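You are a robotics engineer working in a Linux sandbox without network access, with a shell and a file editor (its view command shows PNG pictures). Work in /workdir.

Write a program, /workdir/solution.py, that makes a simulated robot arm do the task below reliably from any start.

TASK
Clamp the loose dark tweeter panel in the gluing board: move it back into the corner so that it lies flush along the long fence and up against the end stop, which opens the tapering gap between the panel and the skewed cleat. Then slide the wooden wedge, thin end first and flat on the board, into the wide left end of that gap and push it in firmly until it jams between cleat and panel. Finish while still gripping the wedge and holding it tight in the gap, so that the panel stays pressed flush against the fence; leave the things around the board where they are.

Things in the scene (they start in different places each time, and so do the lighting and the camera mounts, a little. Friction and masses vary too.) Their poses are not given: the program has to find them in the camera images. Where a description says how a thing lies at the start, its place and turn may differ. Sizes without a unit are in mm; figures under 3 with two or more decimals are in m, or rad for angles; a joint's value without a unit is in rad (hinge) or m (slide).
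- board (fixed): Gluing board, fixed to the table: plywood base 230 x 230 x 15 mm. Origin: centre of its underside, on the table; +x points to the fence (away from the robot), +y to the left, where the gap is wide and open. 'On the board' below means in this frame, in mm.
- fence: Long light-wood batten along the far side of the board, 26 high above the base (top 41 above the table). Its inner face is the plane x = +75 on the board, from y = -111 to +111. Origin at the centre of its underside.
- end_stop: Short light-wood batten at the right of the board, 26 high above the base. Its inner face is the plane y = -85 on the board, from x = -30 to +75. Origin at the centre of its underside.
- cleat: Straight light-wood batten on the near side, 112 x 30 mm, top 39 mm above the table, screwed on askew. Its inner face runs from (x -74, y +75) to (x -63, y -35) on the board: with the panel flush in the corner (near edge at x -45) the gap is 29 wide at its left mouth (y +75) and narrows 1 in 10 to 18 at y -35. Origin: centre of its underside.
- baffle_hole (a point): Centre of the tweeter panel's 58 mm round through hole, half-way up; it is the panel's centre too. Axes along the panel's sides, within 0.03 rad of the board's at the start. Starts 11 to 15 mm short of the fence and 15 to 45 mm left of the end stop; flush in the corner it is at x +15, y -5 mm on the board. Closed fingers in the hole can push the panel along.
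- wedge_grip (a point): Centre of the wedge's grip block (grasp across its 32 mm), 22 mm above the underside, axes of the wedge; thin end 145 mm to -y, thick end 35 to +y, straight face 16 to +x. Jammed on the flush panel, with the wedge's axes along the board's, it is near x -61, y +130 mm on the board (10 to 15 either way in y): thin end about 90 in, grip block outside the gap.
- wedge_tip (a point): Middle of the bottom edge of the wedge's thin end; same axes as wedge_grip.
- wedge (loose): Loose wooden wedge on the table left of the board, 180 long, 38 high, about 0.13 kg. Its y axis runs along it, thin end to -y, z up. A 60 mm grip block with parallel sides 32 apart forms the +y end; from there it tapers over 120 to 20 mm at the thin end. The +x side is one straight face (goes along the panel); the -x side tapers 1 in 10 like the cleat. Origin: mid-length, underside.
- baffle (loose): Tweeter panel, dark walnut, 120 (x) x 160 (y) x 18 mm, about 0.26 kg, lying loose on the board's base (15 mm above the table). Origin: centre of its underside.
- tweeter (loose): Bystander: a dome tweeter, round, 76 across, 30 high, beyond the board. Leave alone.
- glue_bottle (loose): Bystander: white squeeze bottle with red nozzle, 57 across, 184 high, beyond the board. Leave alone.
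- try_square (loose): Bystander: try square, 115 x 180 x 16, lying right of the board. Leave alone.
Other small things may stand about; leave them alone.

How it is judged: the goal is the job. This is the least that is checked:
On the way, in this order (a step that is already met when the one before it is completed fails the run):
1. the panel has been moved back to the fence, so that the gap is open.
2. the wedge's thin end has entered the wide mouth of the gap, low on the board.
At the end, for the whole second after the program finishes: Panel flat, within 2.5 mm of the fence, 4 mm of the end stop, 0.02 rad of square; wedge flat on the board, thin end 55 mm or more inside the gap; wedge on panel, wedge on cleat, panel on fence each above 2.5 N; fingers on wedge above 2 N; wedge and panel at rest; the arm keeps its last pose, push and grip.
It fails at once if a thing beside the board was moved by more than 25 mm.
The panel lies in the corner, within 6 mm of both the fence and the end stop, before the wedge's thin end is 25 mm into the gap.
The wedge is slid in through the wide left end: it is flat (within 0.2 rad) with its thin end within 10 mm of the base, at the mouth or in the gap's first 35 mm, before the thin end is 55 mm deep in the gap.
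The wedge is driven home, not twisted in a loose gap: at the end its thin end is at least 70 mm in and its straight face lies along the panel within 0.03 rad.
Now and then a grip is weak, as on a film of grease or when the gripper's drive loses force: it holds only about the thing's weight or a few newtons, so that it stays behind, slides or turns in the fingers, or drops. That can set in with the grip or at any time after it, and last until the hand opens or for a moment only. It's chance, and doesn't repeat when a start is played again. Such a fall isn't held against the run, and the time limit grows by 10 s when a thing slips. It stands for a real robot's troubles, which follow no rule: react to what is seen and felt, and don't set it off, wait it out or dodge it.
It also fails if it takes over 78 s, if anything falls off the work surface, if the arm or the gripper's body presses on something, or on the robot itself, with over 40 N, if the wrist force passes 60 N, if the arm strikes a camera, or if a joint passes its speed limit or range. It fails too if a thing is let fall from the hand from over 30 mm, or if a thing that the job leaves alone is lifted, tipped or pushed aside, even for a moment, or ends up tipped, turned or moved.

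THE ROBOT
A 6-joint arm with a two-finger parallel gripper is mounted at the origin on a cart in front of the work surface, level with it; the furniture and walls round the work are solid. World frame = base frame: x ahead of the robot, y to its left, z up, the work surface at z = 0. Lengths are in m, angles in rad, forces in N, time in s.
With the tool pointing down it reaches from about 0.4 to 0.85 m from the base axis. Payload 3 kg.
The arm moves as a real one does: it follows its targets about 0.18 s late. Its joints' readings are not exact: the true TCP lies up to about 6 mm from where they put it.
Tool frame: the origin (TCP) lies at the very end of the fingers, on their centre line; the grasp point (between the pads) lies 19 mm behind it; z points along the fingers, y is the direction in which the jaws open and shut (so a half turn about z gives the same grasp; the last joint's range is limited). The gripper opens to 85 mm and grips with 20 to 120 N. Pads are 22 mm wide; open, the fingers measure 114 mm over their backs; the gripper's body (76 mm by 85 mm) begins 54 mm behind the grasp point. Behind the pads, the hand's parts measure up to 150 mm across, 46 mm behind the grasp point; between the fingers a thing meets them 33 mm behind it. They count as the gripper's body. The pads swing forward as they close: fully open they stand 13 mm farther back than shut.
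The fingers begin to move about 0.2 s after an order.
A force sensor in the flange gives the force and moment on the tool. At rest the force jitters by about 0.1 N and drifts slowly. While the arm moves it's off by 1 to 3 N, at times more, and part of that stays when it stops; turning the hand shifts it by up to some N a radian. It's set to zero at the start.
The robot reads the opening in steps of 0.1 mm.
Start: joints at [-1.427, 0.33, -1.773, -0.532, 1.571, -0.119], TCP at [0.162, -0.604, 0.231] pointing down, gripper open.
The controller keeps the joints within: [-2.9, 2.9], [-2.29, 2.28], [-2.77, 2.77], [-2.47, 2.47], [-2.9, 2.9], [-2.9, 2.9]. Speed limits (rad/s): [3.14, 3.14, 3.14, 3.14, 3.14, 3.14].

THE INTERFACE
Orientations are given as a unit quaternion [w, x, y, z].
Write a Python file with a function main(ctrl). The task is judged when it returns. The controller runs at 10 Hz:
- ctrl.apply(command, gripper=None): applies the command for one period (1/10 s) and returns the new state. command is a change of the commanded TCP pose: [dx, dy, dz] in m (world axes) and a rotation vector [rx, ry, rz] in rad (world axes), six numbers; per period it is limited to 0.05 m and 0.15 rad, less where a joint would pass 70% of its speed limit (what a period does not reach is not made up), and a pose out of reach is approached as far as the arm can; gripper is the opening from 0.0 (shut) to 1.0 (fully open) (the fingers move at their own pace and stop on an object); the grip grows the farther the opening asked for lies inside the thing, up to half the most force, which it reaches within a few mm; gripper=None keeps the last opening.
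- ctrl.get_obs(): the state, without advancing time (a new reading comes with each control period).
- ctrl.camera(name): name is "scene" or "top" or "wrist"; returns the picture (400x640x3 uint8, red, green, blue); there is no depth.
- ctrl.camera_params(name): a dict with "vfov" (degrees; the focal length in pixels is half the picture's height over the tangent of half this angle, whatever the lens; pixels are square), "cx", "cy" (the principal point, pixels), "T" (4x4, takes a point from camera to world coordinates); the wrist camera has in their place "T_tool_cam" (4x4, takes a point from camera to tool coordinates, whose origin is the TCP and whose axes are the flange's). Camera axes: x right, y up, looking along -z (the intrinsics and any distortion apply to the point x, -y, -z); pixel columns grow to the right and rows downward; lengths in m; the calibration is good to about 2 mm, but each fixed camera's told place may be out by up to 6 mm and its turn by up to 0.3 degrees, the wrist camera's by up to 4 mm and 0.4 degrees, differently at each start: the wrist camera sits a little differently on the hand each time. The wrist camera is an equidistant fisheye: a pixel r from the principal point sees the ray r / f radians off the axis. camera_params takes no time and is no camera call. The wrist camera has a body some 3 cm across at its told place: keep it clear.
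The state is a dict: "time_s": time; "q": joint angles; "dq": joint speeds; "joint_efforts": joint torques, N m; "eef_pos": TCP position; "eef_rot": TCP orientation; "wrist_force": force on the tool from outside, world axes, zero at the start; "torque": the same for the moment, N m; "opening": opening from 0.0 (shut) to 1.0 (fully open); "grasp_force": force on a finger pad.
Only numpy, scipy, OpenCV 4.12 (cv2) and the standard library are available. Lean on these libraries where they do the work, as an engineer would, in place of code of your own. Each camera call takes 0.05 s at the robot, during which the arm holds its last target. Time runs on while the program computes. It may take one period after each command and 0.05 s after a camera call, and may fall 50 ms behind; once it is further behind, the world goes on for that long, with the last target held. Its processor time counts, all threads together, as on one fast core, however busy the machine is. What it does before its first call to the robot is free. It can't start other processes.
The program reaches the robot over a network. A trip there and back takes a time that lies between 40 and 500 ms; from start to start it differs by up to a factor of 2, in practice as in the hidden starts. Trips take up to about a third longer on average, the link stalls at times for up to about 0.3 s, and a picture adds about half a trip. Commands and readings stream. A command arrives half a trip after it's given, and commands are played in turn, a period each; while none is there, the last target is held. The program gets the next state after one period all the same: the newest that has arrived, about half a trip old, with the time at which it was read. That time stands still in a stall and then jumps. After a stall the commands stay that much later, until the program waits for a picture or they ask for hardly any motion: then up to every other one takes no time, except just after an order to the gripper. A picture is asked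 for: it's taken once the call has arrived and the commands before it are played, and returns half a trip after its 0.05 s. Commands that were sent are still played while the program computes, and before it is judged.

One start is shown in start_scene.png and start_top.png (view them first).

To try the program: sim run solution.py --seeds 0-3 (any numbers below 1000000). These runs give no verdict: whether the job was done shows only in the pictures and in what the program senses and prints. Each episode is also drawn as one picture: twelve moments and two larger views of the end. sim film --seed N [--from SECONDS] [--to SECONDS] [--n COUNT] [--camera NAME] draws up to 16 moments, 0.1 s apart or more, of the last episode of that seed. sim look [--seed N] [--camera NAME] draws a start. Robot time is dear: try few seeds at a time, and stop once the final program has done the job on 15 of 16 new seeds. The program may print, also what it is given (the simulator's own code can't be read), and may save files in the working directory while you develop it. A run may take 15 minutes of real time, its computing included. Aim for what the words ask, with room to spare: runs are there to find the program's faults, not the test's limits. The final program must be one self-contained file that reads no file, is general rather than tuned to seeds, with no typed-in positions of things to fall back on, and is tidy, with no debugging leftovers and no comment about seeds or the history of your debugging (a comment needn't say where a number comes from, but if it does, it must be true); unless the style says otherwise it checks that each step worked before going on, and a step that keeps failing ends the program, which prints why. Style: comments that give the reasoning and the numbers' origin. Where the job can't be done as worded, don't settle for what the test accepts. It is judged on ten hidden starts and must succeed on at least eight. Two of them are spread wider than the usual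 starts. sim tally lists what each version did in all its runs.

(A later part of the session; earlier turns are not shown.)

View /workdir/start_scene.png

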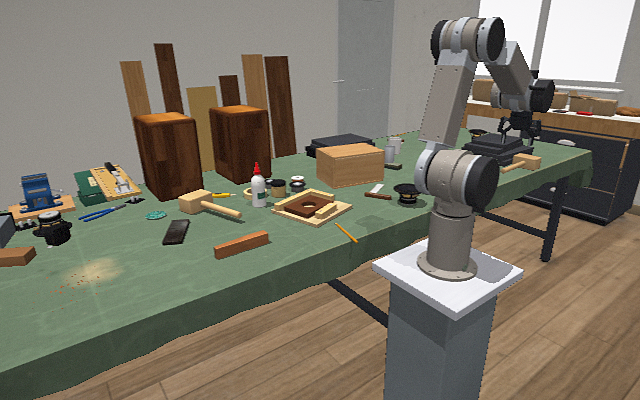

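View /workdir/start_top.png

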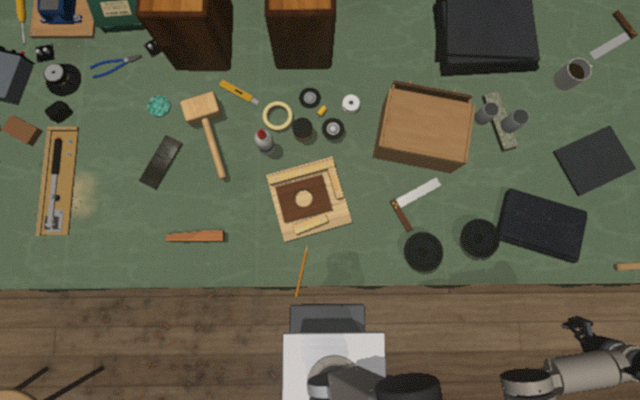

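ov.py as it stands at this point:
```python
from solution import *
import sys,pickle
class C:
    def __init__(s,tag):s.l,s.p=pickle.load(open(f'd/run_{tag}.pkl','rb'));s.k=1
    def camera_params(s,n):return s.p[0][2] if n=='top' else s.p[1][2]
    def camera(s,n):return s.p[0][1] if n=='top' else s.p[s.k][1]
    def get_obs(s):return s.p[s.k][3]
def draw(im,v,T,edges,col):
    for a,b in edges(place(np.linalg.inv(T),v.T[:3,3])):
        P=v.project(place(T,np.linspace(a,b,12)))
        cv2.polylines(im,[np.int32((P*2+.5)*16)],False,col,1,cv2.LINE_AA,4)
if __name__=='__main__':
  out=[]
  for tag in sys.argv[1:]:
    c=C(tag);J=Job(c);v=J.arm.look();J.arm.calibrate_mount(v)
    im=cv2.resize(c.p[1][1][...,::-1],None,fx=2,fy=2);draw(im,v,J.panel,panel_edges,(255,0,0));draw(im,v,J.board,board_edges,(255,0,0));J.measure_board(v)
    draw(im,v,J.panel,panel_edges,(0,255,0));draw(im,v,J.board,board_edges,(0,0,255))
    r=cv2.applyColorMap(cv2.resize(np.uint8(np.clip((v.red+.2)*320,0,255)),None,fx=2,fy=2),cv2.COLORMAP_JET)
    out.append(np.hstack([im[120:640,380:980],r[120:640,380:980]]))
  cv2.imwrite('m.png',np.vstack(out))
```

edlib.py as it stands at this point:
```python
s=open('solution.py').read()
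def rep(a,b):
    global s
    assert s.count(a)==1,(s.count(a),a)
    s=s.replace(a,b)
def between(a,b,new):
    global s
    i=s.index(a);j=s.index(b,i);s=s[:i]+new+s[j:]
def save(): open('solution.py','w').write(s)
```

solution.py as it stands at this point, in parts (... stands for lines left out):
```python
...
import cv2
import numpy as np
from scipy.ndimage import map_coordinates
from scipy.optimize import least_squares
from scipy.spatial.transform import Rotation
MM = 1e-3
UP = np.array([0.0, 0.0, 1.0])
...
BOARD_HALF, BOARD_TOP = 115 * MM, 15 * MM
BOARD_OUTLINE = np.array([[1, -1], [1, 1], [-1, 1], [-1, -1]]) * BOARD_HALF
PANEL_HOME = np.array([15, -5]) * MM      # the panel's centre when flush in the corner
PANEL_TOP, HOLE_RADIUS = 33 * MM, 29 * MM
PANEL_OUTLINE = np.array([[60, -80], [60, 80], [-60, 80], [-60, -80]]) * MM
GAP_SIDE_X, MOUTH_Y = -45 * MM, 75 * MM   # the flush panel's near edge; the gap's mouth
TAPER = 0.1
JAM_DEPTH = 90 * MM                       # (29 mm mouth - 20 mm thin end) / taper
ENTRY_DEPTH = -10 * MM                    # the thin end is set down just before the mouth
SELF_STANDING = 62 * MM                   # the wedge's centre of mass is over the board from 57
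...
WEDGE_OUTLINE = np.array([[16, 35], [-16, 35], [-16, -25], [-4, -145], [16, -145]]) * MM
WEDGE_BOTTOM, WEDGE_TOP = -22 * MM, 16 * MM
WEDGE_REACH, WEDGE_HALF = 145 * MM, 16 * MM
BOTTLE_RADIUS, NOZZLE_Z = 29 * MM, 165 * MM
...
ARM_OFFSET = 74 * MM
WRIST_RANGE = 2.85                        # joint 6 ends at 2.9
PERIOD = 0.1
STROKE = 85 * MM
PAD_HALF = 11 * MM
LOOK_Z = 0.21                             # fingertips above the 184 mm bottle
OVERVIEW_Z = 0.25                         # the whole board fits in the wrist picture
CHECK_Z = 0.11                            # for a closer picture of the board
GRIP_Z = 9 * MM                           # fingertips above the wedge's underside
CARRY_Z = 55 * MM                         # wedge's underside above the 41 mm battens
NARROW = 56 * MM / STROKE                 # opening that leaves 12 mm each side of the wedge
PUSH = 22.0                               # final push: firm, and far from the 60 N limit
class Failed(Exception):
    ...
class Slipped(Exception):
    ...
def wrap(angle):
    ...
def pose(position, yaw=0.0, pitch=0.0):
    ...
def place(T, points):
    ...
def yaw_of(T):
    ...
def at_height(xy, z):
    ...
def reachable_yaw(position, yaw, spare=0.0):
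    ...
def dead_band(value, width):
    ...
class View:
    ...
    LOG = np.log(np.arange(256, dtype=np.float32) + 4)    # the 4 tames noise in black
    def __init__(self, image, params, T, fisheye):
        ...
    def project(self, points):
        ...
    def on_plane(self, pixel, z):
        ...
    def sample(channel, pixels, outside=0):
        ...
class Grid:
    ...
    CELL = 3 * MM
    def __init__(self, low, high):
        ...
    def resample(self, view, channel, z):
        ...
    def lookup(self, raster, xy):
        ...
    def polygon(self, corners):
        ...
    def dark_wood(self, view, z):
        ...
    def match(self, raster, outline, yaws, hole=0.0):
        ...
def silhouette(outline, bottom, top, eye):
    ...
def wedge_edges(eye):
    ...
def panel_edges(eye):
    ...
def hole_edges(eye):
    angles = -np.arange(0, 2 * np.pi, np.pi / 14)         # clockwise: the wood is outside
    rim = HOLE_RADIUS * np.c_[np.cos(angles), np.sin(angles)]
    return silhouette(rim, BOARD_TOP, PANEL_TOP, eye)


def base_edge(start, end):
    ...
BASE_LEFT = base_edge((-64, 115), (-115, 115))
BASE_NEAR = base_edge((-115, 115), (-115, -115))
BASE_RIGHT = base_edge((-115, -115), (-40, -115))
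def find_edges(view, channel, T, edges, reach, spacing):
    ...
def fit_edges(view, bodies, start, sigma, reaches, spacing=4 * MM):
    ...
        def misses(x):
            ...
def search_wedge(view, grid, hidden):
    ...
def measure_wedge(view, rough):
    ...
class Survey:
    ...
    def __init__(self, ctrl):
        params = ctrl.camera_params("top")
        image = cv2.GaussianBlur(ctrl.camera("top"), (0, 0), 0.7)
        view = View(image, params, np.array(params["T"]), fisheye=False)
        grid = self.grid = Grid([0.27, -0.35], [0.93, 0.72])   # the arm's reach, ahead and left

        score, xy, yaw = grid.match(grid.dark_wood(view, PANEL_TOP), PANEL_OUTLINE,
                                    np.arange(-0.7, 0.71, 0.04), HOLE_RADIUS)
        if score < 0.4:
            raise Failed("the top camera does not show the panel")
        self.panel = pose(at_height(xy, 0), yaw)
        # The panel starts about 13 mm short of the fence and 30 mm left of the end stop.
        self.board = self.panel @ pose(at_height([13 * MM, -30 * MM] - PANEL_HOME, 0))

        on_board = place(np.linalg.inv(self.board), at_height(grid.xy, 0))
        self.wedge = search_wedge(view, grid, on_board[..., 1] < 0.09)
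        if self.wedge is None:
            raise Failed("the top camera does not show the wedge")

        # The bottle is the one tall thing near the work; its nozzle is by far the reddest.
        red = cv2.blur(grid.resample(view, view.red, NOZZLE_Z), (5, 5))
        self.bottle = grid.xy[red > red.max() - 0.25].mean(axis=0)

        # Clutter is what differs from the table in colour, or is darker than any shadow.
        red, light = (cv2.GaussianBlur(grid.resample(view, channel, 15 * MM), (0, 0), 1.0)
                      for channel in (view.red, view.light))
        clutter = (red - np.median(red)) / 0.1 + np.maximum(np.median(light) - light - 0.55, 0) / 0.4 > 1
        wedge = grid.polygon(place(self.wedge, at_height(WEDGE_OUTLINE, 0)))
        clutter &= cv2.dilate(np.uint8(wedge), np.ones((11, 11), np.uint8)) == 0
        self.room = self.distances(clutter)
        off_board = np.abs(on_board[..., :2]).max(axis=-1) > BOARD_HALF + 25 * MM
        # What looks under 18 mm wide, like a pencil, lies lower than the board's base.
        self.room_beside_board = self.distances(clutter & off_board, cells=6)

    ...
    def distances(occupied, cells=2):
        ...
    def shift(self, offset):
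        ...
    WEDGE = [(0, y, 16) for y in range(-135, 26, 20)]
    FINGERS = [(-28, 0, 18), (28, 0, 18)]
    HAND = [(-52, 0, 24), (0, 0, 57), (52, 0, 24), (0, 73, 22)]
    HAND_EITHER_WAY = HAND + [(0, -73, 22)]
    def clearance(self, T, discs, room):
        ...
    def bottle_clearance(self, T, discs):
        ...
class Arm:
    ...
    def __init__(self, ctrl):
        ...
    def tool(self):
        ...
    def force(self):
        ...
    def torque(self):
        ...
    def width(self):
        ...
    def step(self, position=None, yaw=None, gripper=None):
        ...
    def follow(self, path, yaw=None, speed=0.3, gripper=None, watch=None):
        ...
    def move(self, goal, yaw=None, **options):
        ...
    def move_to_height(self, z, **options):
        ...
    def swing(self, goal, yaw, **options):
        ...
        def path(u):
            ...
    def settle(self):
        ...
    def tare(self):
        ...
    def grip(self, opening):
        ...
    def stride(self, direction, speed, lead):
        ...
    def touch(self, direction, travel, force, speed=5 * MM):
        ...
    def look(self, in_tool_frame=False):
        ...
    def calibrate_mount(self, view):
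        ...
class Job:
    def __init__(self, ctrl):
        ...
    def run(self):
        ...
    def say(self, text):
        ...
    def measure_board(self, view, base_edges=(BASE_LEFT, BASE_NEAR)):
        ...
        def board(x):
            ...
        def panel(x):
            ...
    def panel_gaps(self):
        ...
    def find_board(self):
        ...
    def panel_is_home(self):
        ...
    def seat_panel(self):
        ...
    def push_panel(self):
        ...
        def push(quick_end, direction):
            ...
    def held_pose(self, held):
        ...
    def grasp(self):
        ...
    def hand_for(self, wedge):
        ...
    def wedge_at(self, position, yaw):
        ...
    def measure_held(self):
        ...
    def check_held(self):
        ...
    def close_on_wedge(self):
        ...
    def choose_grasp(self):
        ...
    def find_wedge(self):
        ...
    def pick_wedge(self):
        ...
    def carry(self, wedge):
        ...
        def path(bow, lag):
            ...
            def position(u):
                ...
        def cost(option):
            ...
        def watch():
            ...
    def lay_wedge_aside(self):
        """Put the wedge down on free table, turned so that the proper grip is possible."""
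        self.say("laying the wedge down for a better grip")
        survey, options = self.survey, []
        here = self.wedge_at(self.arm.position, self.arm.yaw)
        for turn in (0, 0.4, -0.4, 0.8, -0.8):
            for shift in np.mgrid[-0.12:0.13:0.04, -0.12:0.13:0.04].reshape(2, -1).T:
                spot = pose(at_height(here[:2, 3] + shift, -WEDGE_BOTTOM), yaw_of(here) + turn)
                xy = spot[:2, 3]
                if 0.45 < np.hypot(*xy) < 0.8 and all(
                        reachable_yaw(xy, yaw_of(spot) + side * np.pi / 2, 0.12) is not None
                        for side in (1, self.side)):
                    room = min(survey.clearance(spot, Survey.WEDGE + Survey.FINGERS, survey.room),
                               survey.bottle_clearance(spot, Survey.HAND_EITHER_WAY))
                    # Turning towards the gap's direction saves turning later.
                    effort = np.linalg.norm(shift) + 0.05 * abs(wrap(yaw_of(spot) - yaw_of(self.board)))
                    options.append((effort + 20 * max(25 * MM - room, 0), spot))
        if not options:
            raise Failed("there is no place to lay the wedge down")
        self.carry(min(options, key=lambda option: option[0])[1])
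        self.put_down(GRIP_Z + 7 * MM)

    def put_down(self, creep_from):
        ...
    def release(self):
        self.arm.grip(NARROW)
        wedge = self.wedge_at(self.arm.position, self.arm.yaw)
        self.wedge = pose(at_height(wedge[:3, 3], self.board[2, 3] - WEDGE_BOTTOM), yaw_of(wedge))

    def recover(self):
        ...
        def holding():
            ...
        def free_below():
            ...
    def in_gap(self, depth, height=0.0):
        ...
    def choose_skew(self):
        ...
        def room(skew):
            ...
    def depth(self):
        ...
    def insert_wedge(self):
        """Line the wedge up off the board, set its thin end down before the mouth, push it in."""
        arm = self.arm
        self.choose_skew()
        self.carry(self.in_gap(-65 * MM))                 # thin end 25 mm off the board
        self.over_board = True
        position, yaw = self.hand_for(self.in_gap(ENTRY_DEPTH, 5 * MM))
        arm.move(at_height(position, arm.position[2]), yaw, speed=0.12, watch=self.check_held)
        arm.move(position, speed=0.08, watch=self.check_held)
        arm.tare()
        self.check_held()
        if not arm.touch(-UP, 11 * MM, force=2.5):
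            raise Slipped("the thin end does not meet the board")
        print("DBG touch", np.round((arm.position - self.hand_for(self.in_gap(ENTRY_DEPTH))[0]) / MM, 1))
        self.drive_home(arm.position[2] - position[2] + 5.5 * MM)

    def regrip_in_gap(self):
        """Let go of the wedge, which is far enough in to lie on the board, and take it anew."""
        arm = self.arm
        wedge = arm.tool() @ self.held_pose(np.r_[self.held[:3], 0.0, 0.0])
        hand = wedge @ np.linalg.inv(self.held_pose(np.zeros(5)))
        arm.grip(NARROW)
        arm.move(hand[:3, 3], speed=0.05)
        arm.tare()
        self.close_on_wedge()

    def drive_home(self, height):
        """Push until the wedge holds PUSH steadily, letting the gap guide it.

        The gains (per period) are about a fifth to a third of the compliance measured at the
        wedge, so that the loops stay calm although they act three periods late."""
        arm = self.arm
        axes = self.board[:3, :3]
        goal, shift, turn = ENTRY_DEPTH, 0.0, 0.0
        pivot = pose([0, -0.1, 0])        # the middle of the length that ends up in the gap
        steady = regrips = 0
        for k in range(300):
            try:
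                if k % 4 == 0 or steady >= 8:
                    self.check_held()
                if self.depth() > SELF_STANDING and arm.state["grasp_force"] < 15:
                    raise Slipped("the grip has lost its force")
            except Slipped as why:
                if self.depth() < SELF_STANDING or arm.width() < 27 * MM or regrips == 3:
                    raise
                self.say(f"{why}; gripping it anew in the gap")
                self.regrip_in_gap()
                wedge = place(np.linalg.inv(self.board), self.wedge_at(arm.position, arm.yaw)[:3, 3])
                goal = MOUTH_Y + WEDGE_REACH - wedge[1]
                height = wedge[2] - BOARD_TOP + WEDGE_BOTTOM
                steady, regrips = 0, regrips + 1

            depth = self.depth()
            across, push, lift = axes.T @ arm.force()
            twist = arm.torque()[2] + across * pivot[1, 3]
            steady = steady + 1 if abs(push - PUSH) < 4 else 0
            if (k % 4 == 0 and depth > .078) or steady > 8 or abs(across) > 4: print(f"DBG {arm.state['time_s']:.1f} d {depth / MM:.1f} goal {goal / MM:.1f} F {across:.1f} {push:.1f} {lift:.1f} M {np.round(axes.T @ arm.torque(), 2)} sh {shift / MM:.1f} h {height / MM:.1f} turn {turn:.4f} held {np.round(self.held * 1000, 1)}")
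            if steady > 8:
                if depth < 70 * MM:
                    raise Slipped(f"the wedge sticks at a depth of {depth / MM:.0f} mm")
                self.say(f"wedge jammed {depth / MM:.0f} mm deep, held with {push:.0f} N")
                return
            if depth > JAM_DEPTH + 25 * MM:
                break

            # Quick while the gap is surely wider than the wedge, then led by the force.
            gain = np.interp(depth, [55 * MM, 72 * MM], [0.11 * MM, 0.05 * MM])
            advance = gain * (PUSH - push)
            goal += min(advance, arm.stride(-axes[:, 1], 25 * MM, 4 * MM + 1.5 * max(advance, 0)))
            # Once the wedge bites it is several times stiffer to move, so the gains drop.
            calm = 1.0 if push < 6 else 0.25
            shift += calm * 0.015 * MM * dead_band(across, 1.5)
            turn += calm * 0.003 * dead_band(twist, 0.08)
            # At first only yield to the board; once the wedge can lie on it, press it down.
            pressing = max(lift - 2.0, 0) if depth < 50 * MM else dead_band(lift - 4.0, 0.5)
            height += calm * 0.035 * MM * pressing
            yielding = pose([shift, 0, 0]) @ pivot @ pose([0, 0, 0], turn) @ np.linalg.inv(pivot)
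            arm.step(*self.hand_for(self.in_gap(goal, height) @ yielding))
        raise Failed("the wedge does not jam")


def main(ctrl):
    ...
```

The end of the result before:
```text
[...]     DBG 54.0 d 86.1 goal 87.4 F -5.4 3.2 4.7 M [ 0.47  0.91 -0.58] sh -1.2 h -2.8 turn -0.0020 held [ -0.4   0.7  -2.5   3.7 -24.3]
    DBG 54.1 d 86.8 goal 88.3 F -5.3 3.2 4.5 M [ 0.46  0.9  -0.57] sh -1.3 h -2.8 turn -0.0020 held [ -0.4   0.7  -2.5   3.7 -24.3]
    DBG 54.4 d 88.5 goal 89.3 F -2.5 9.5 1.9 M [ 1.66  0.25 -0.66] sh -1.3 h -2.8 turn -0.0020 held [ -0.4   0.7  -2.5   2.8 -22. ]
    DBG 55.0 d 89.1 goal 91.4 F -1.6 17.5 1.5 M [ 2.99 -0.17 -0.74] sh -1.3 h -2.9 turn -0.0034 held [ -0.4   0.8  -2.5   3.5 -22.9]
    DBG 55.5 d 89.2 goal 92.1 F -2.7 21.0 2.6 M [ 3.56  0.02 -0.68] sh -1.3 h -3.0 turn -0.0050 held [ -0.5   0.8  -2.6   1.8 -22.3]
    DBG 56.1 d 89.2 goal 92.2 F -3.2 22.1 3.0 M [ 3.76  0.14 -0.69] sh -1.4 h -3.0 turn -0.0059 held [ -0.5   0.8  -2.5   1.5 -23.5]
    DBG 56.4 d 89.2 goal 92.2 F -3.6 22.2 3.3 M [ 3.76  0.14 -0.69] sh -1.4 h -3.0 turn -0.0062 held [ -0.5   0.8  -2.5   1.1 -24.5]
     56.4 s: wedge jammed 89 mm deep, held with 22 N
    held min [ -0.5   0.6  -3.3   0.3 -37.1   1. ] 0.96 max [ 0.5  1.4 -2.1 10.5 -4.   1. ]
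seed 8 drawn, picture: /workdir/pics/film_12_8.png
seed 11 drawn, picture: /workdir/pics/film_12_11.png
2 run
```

```bash
cd /workdir; cat > ov2.py <<'E'
from ov import *
out=[]
for tag in sys.argv[1:]:
    c=C(tag);J=Job(c);A=J.arm
    def look(_l=A.look):
        global v
        v=_l();c.k+=1;return v
    A.swing=A.move=A.settle=lambda *a,**k:None;A.look=look
    J.find_board();J.panel=J.board@pose(at_height(PANEL_HOME,0));J.measure_board(A.look())
    im=cv2.resize(c.p[3][1][...,::-1],None,fx=2,fy=2);draw(im,v,J.panel,panel_edges,(0,255,0));draw(im,v,J.panel,hole_edges,(0,255,0))
    for T,e,ch in((J.panel,panel_edges,v.red),(J.panel,hole_edges,v.red),(J.board,BASE_LEFT,v.red+v.warm),(J.board,BASE_NEAR,v.red+v.warm)):
        P,N,px,n=find_edges(v,ch,T,e,3,.003);r=((v.project(place(T,P))-px)*N).sum(1);print(n,len(P),(abs(r)<1.2).sum(),np.round(r[::3],1))
    out.append(im[60:560,440:1100])
cv2.imwrite('m.png',np.hstack(out))
E
python3 ov2.py 43297 41251
```

View /workdir/m.png

```text
DBG askew -0.000 fit 0.79, board [ 6.286e-01  4.380e-02  6.000e-04 -1.160e-02] [13.9 18. ]
DBG camera mount corrected by [-2.1  3.6  0. ] mm
DBG askew 0.000 fit 0.81, board [ 0.6268  0.0469  0.001  -0.0118] [14.9 18.2]
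DBG askew 0.001 fit 0.60, board [ 0.6265  0.047   0.0017 -0.0105] [0.2 0.6]
134 134 134 [-0.  -0.   0.   0.  -0.1 -0.  -0.1  0.2 -0.  -0.1  0.2 -0.1  0.   0.4
  0.2  0.1  0.4  0.2 -0.   0.  -0.  -0.   0.3  0.1  0.1  0.  -0.1  0.1
 -0.1 -0.   0.  -0.2  0.3  0.2  0.1  0.2  0.1  0.1 -0.1 -0.1 -0.1 -0.1
  0.   0.1  0.2]
68 56 40 [ 0.4  0.   0.4  0.5  0.4  0.1  0.8  0.9  0.9  1.4  1.8  1.9  1.5  1.6
  0.9 -0.   1.   0.1  0.9]
17 17 17 [-0.4 -0.  -0.1  0.3 -0.3 -0. ]
65 65 65 [ 0.1  0.1  0.2 -0.1 -0.2 -0.1  0.1  0.   0.1  0.3  0.1 -0.1  0.   0.
 -0.3  0.1 -0.1 -0.  -0.1 -0.2  0.1 -0.1]
DBG askew -0.004 fit 0.74, board [0.5953 0.1491 0.002  0.1807] [11.6 26.8]
DBG camera mount corrected by [-0.3  2.5  0. ] mm
DBG askew -0.005 fit 0.78, board [0.5951 0.1519 0.0027 0.1811] [12.5 27. ]
DBG askew 0.001 fit 0.65, board [0.5949 0.1517 0.0037 0.1814] [0.3 0.3]
133 133 133 [-0.1 -0.1  0.1 -0.   0.1 -0.1  0.1 -0.1  0.   0.3  0.4 -0.1 -0.1  0.1
  0.1 -0.  -0.1 -0.1  0.1 -0.  -0.   0.  -0.1 -0.1  0.1  0.  -0.1  0.1
 -0.1  0.   0.3  0.  -0.1  0.  -0.   0.1  0.1  0.1  0.1  0.   0.3 -0.
  0.1  0.1  0. ]
68 56 44 [ 0.  -0.4  0.1  0.4  0.6  0.4  1.   1.   0.8  1.   2.1  1.5  1.4  1.1
  0.5 -0.5  0.6 -0.5 -0.5]
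17 17 17 [-0.1 -0.   0.  -0.  -0.1  0. ]
65 65 65 [ 0.2 -0.1 -0.1 -0.1  0.2  0.4 -0.   0.1  0.1  0.1 -0.1 -0.1 -0.1 -0.3
 -0.  -0.1  0.   0.1 -0.  -0.  -0.1  0.3]
```

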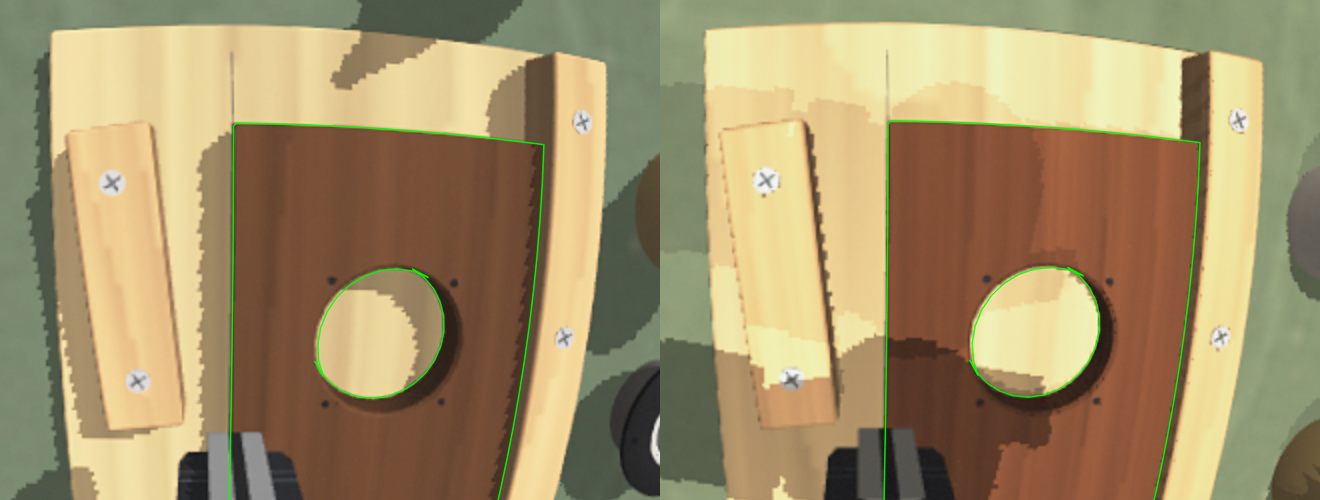

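```bash
cd /workdir; cat > ed5.py <<'E'
from edlib import *
rep('''    return silhouette(rim, BOARD_TOP, PANEL_TOP, eye)
''','''    edges = silhouette(rim, BOARD_TOP, PANEL_TOP - 2.5 * MM, eye)     # the rim is chamfered
    return [(a, b) for a, b in edges if a[2] == b[2]]
''')
rep("        self.room = self.distances(clutter)","        clutter |= np.linalg.norm(grid.xy - self.bottle, axis=-1) < BOTTLE_RADIUS\n        self.room = self.distances(clutter)")
between("                if 0.45 < np.hypot(*xy)","        if not options",'''                yaws = [reachable_yaw(xy, yaw_of(spot) + side * np.pi / 2, 0.12)
                        for side in (1, self.side)]
                if 0.45 < np.hypot(*xy) < 0.8 and None not in yaws:
                    room = min(survey.clearance(spot, Survey.WEDGE + Survey.FINGERS, survey.room),
                               survey.bottle_clearance(spot, Survey.HAND_EITHER_WAY))
                    turn_left = abs(yaws[0] - yaw_of(self.board) - np.pi / 2)
                    effort = np.linalg.norm(shift) + 0.05 * turn_left
                    options.append((effort + 20 * max(25 * MM - room, 0), spot))
''')
rep("arm.touch(-UP, 11 * MM, force=2.5)","arm.touch(-UP, 14 * MM, force=2.5)")
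between("        wedge = arm.tool() @ self.held_pose(np.r_[self.held[:3]","        arm.grip(NARROW)\n        arm.move(hand","""        _, along, up, _, _ = self.held - self.first_held
        block = arm.state["eef_pos"] + self.board[:3, :3] @ [0, along, up]
""")
rep("arm.move(hand[:3, 3], speed=0.05)","arm.move(block, speed=0.05)")
rep("        steady = regrips = 0\n","        steady = regrips = 0\n        side_steps = [3 * MM, -3 * MM, 6 * MM, -6 * MM]\n")
rep('''            # Quick while the gap is surely wider than the wedge, then led by the force.
            gain = np.interp(depth, [55 * MM, 72 * MM], [0.11 * MM, 0.05 * MM])
''','''            if depth < 10 * MM and push > 8:
                if not side_steps:
                    raise Failed("the thin end does not find the mouth of the gap")
                self.say("the thin end has caught at the mouth; trying beside")
                goal = ENTRY_DEPTH
                for shift in (shift, side_steps.pop(0)):
                    arm.move(*self.hand_for(self.in_gap(goal, height) @ pose([shift, 0, 0])))
                arm.settle()
                continue

            # Led by the force: about 12 mm/s at the mouth and near the jam, 24 mm/s between.
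            gain = np.interp(depth / MM, [2, 6, 55, 72], [0.055, 0.11, 0.11, 0.05]) * MM
''')
rep("calm * 0.015 * MM * dead_band(across, 1.5)","calm * 0.02 * MM * dead_band(across, 1.2)")
rep("(k % 4 == 0 and depth > .078) or steady > 8 or abs(across) > 4","steady > 8 or (k % 4 == 0 and abs(across) > 6)")
save()
E
python3 ed5.py; python3 t6.py | cut -c1-20,150-; python3 ov2.py 43297 41251 | grep DBG
cat > inj.py <<'E'

# fault injection for development
_main2=main
def main(ctrl):
    import collections
    mode=MODE
    J={}
    _init=Job.__init__
    def init(s,c): _init(s,c);J['j']=s
    Job.__init__=init
    if 'mouth' in mode:
        _ins=Job.insert_wedge
        def ins(s): s.board=s.board@pose([0.0065,0,0]);_ins(s)
        Job.insert_wedge=ins
    class W:
        weak=False;done=False;q=collections.deque()
        def apply(s,c,gripper=None):
            j=J.get('j')
            if j and not s.done and j.trail:
                if ('gap' in mode and j.over_board and j.depth()>.05) or ('drop' in mode and len(j.trail)>=3) or ('lane' in mode and j.over_board and j.depth()>-.03):
                    s.weak=s.done=True;print('inject',ctrl.get_obs()['time_s'])
            if gripper is not None and gripper>.5: s.weak=False
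            if s.weak:
                gripper=WEAK
                if 'shut' in mode:
                    s.n=getattr(s,'n',0)+1
                    if s.n>4: gripper=0.0;s.weak=False
            o=ctrl.apply(c,gripper=gripper)
            if 'late' in mode:
                s.q.append(o)
                return s.q.popleft() if len(s.q)>4 else s.q[0]
            return o
        def get_obs(s): return ctrl.get_obs()
        def camera_params(s,n): return ctrl.camera_params(n)
        def camera(s,n):
            if 'late' in mode and s.q:
                im=ctrl.camera(n)
                for _ in range(4): s.apply(np.zeros(6))
                return im
            return ctrl.camera(n)
    _main2(W())
E
mk(){ (cat solution.py rec.py; echo "MODE='$1';WEAK=$2"; cat inj.py) > inj_run.py; }
mk mouth,gap 0.378; sim run inj_run.py --seeds 2; mk drop,shut 0.42; sim run inj_run.py --seeds 4;  mk lane,shut 0.42; sim run inj_run.py --seeds 7
```

```text
22 9 1 [0.705  0.230loat64(1.5907963267948966)) [0.01  0.01  0.141]
29 9 1 [0.728      0  ]), np.float64(1.4307963267948973)) [0.006 0.006 0.1  ]
[0.00585124 0.431880
DBG askew -0.000 fit 0.95, board [ 6.286e-01  4.380e-02  6.000e-04 -1.150e-02] [13.8 18. ]
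DBG camera mount corrected by [-2.1  3.6  0. ] mm
DBG askew 0.000 fit 0.98, board [ 0.6268  0.0469  0.001  -0.0118] [14.9 18.2]
DBG askew 0.001 fit 1.00, board [ 0.6265  0.047   0.0017 -0.0105] [0.2 0.6]
DBG askew -0.004 fit 0.89, board [0.5953 0.1491 0.002  0.1807] [11.6 26.8]
DBG camera mount corrected by [-0.3  2.5  0. ] mm
DBG askew -0.005 fit 0.95, board [0.5951 0.1519 0.0027 0.1811] [12.5 27. ]
DBG askew 0.001 fit 0.96, board [0.5949 0.1517 0.0037 0.1814] [0.3 0.3]
seed 2: ran (51.08 s, 0.77 s of it while the program computed)
  peaks (forces smoothed over 0.04 s; joint_speed as a share of its limit): {'wrist_N': 25.55, 'joint_speed': 0.26}
  printed:
    tag 52042
    DBG askew -0.017 fit 0.96, board [ 0.5444  0.004   0.0015 -0.2373] [12.7 37.3]
    DBG camera mount corrected by [-0.8  3.9  0. ] mm
    DBG askew -0.016 fit 0.95, board [ 0.544   0.0082  0.0015 -0.2377] [13.5 37.2]
    DBG askew 0.001 fit 1.00, board [ 0.5435  0.0082  0.002  -0.2375] [0.1 0.4]
     14.6 s: panel 0.1 mm from the fence, 0.4 mm from the end stop
    DBG wedge: [0.472  0.4045 0.0215 0.188  0.0068], fits [1.   0.48]
     21.0 s: wedge gripped
    DBG skew 0.0
    DBG touch [ 0.   0.  -0.8]
     29.9 s: the thin end has caught at the mouth; trying beside
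     32.3 s: the thin end has caught at the mouth; trying beside
    DBG 38.3 d 43.2 goal 44.3 F -7.0 2.4 -0.2 M [ 0.34  1.29 -0.65] sh -3.6 h 0.4 turn 0.0002 held [ 0.   0.5 -0.  -3.3 -0.5]
    DBG 38.9 d 51.2 goal 52.9 F -7.8 2.4 -0.3 M [ 0.36  1.37 -0.65] sh -4.1 h 0.4 turn 0.0002 held [-0.   0.5 -0.3 -4.7 -3.5]
    inject 38.8833
     39.6 s: the grip has lost its force; gripping it anew in the gap
    DBG 49.7 d 89.4 goal 91.6 F 1.1 22.2 -2.0 M [ 3.76 -0.14 -0.31] sh -5.8 h -1.8 turn 0.0166 held [ -0.   -2.4  -0.5 -10.9  11.2]
     49.7 s: wedge jammed 89 mm deep, held with 22 N
    held min [ -0.4  -2.6  -1.  -25.6 -10.1   1. ] 0.95 max [ 0.   0.6  0.5  1.7 12.9  1. ]
seed 2 drawn, picture: /workdir/pics/film_13_2.png
1 run
seed 4: stopped at 23.43 s: the force at the wrist passed 60 N (23.43 s, 0.54 s of it while the program computed)
  peaks (forces smoothed over 0.04 s; joint_speed as a share of its limit): {'wrist_N': 60.08, 'joint_speed': 0.25}
  printed:
    tag 67960
    DBG askew -0.014 fit 0.95, board [ 0.5744 -0.0589 -0.002  -0.2362] [12.3 26.2]
    DBG camera mount corrected by [-1.  -0.5 -0. ] mm
    DBG askew -0.014 fit 0.95, board [ 0.5747 -0.0593 -0.0015 -0.2358] [13.2 26.2]
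    DBG askew -0.000 fit 0.95, board [ 0.5744 -0.0593 -0.0012 -0.2367] [-0.2  0.1]
     13.9 s: panel -0.2 mm from the fence, 0.1 mm from the end stop
    DBG wedge: [ 5.153e-01  3.060e-01  1.880e-02  3.589e-01 -5.000e-04], fits [1.  0.3]
     19.9 s: wedge gripped
    DBG skew 0.0
    inject 21.9
     22.4 s: the wedge has moved in the fingers; taking it again
    held min [  0.3   1.   -1.2   5.8 -19.2   0.6] 0.63 max [  2.2   1.3  -0.   30.1 300.4   1. ]
seed 4 drawn, picture: /workdir/pics/film_14_4.png
1 run
seed 7: ran (62.68 s, 0.5 s of it while the program computed)
  peaks (forces smoothed over 0.04 s; joint_speed as a share of its limit): {'wrist_N': 24.93, 'joint_speed': 0.31}
  printed:
    tag 67090
    DBG askew 0.009 fit 0.98, board [0.5991 0.0464 0.0019 0.0146] [14.  15.5]
    DBG camera mount corrected by [-0.2  2.   0. ] mm
    DBG askew 0.009 fit 0.98, board [0.5999 0.0487 0.0029 0.0123] [14.9 15.9]
    DBG askew 0.001 fit 1.00, board [0.5997 0.0489 0.0035 0.0127] [0.2 0.6]
     14.1 s: panel 0.2 mm from the fence, 0.6 mm from the end stop
    DBG wedge: [ 0.4485  0.3536  0.0219 -0.0307 -0.0118], fits [1.  0.5]
     19.9 s: wedge gripped
    DBG skew 0.0
    inject 23.15
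     23.7 s: the wedge has moved in the fingers; taking it again
    DBG askew 0.001 fit 0.65, board [0.5997 0.049  0.0033 0.0126] [0.  0.5]
     27.3 s: panel 0.0 mm from the fence, 0.5 mm from the end stop
    DBG wedge: [ 0.5366  0.2813  0.0255 -0.0671 -0.1076], fits [1.  0.4]
     32.7 s: wedge gripped
     33.8 s: laying the wedge down for a better grip
    DBG wedge: [ 0.5376  0.2821  0.0227 -0.8639 -0.0033], fits [1.   0.37]
     44.6 s: wedge gripped
    DBG skew 0.0
    DBG touch [0. 0. 0.]
    DBG 61.3 d 89.0 goal 91.2 F 3.2 22.7 4.1 M [ 3.47 -1.02 -0.08] sh 0.4 h -0.7 turn -0.0034 held [ -0.3   0.2  -0.5   2.7 -21. ]
     61.3 s: wedge jammed 89 mm deep, held with 23 N
    held min [  -0.3  -16.8   -1.7  -17.1 -115.9    0.6] 0.64 max [  3.4   0.9   1.5   7.6 174.8   1. ]
seed 7 drawn, picture: /workdir/pics/film_15_7.png
1 run
```

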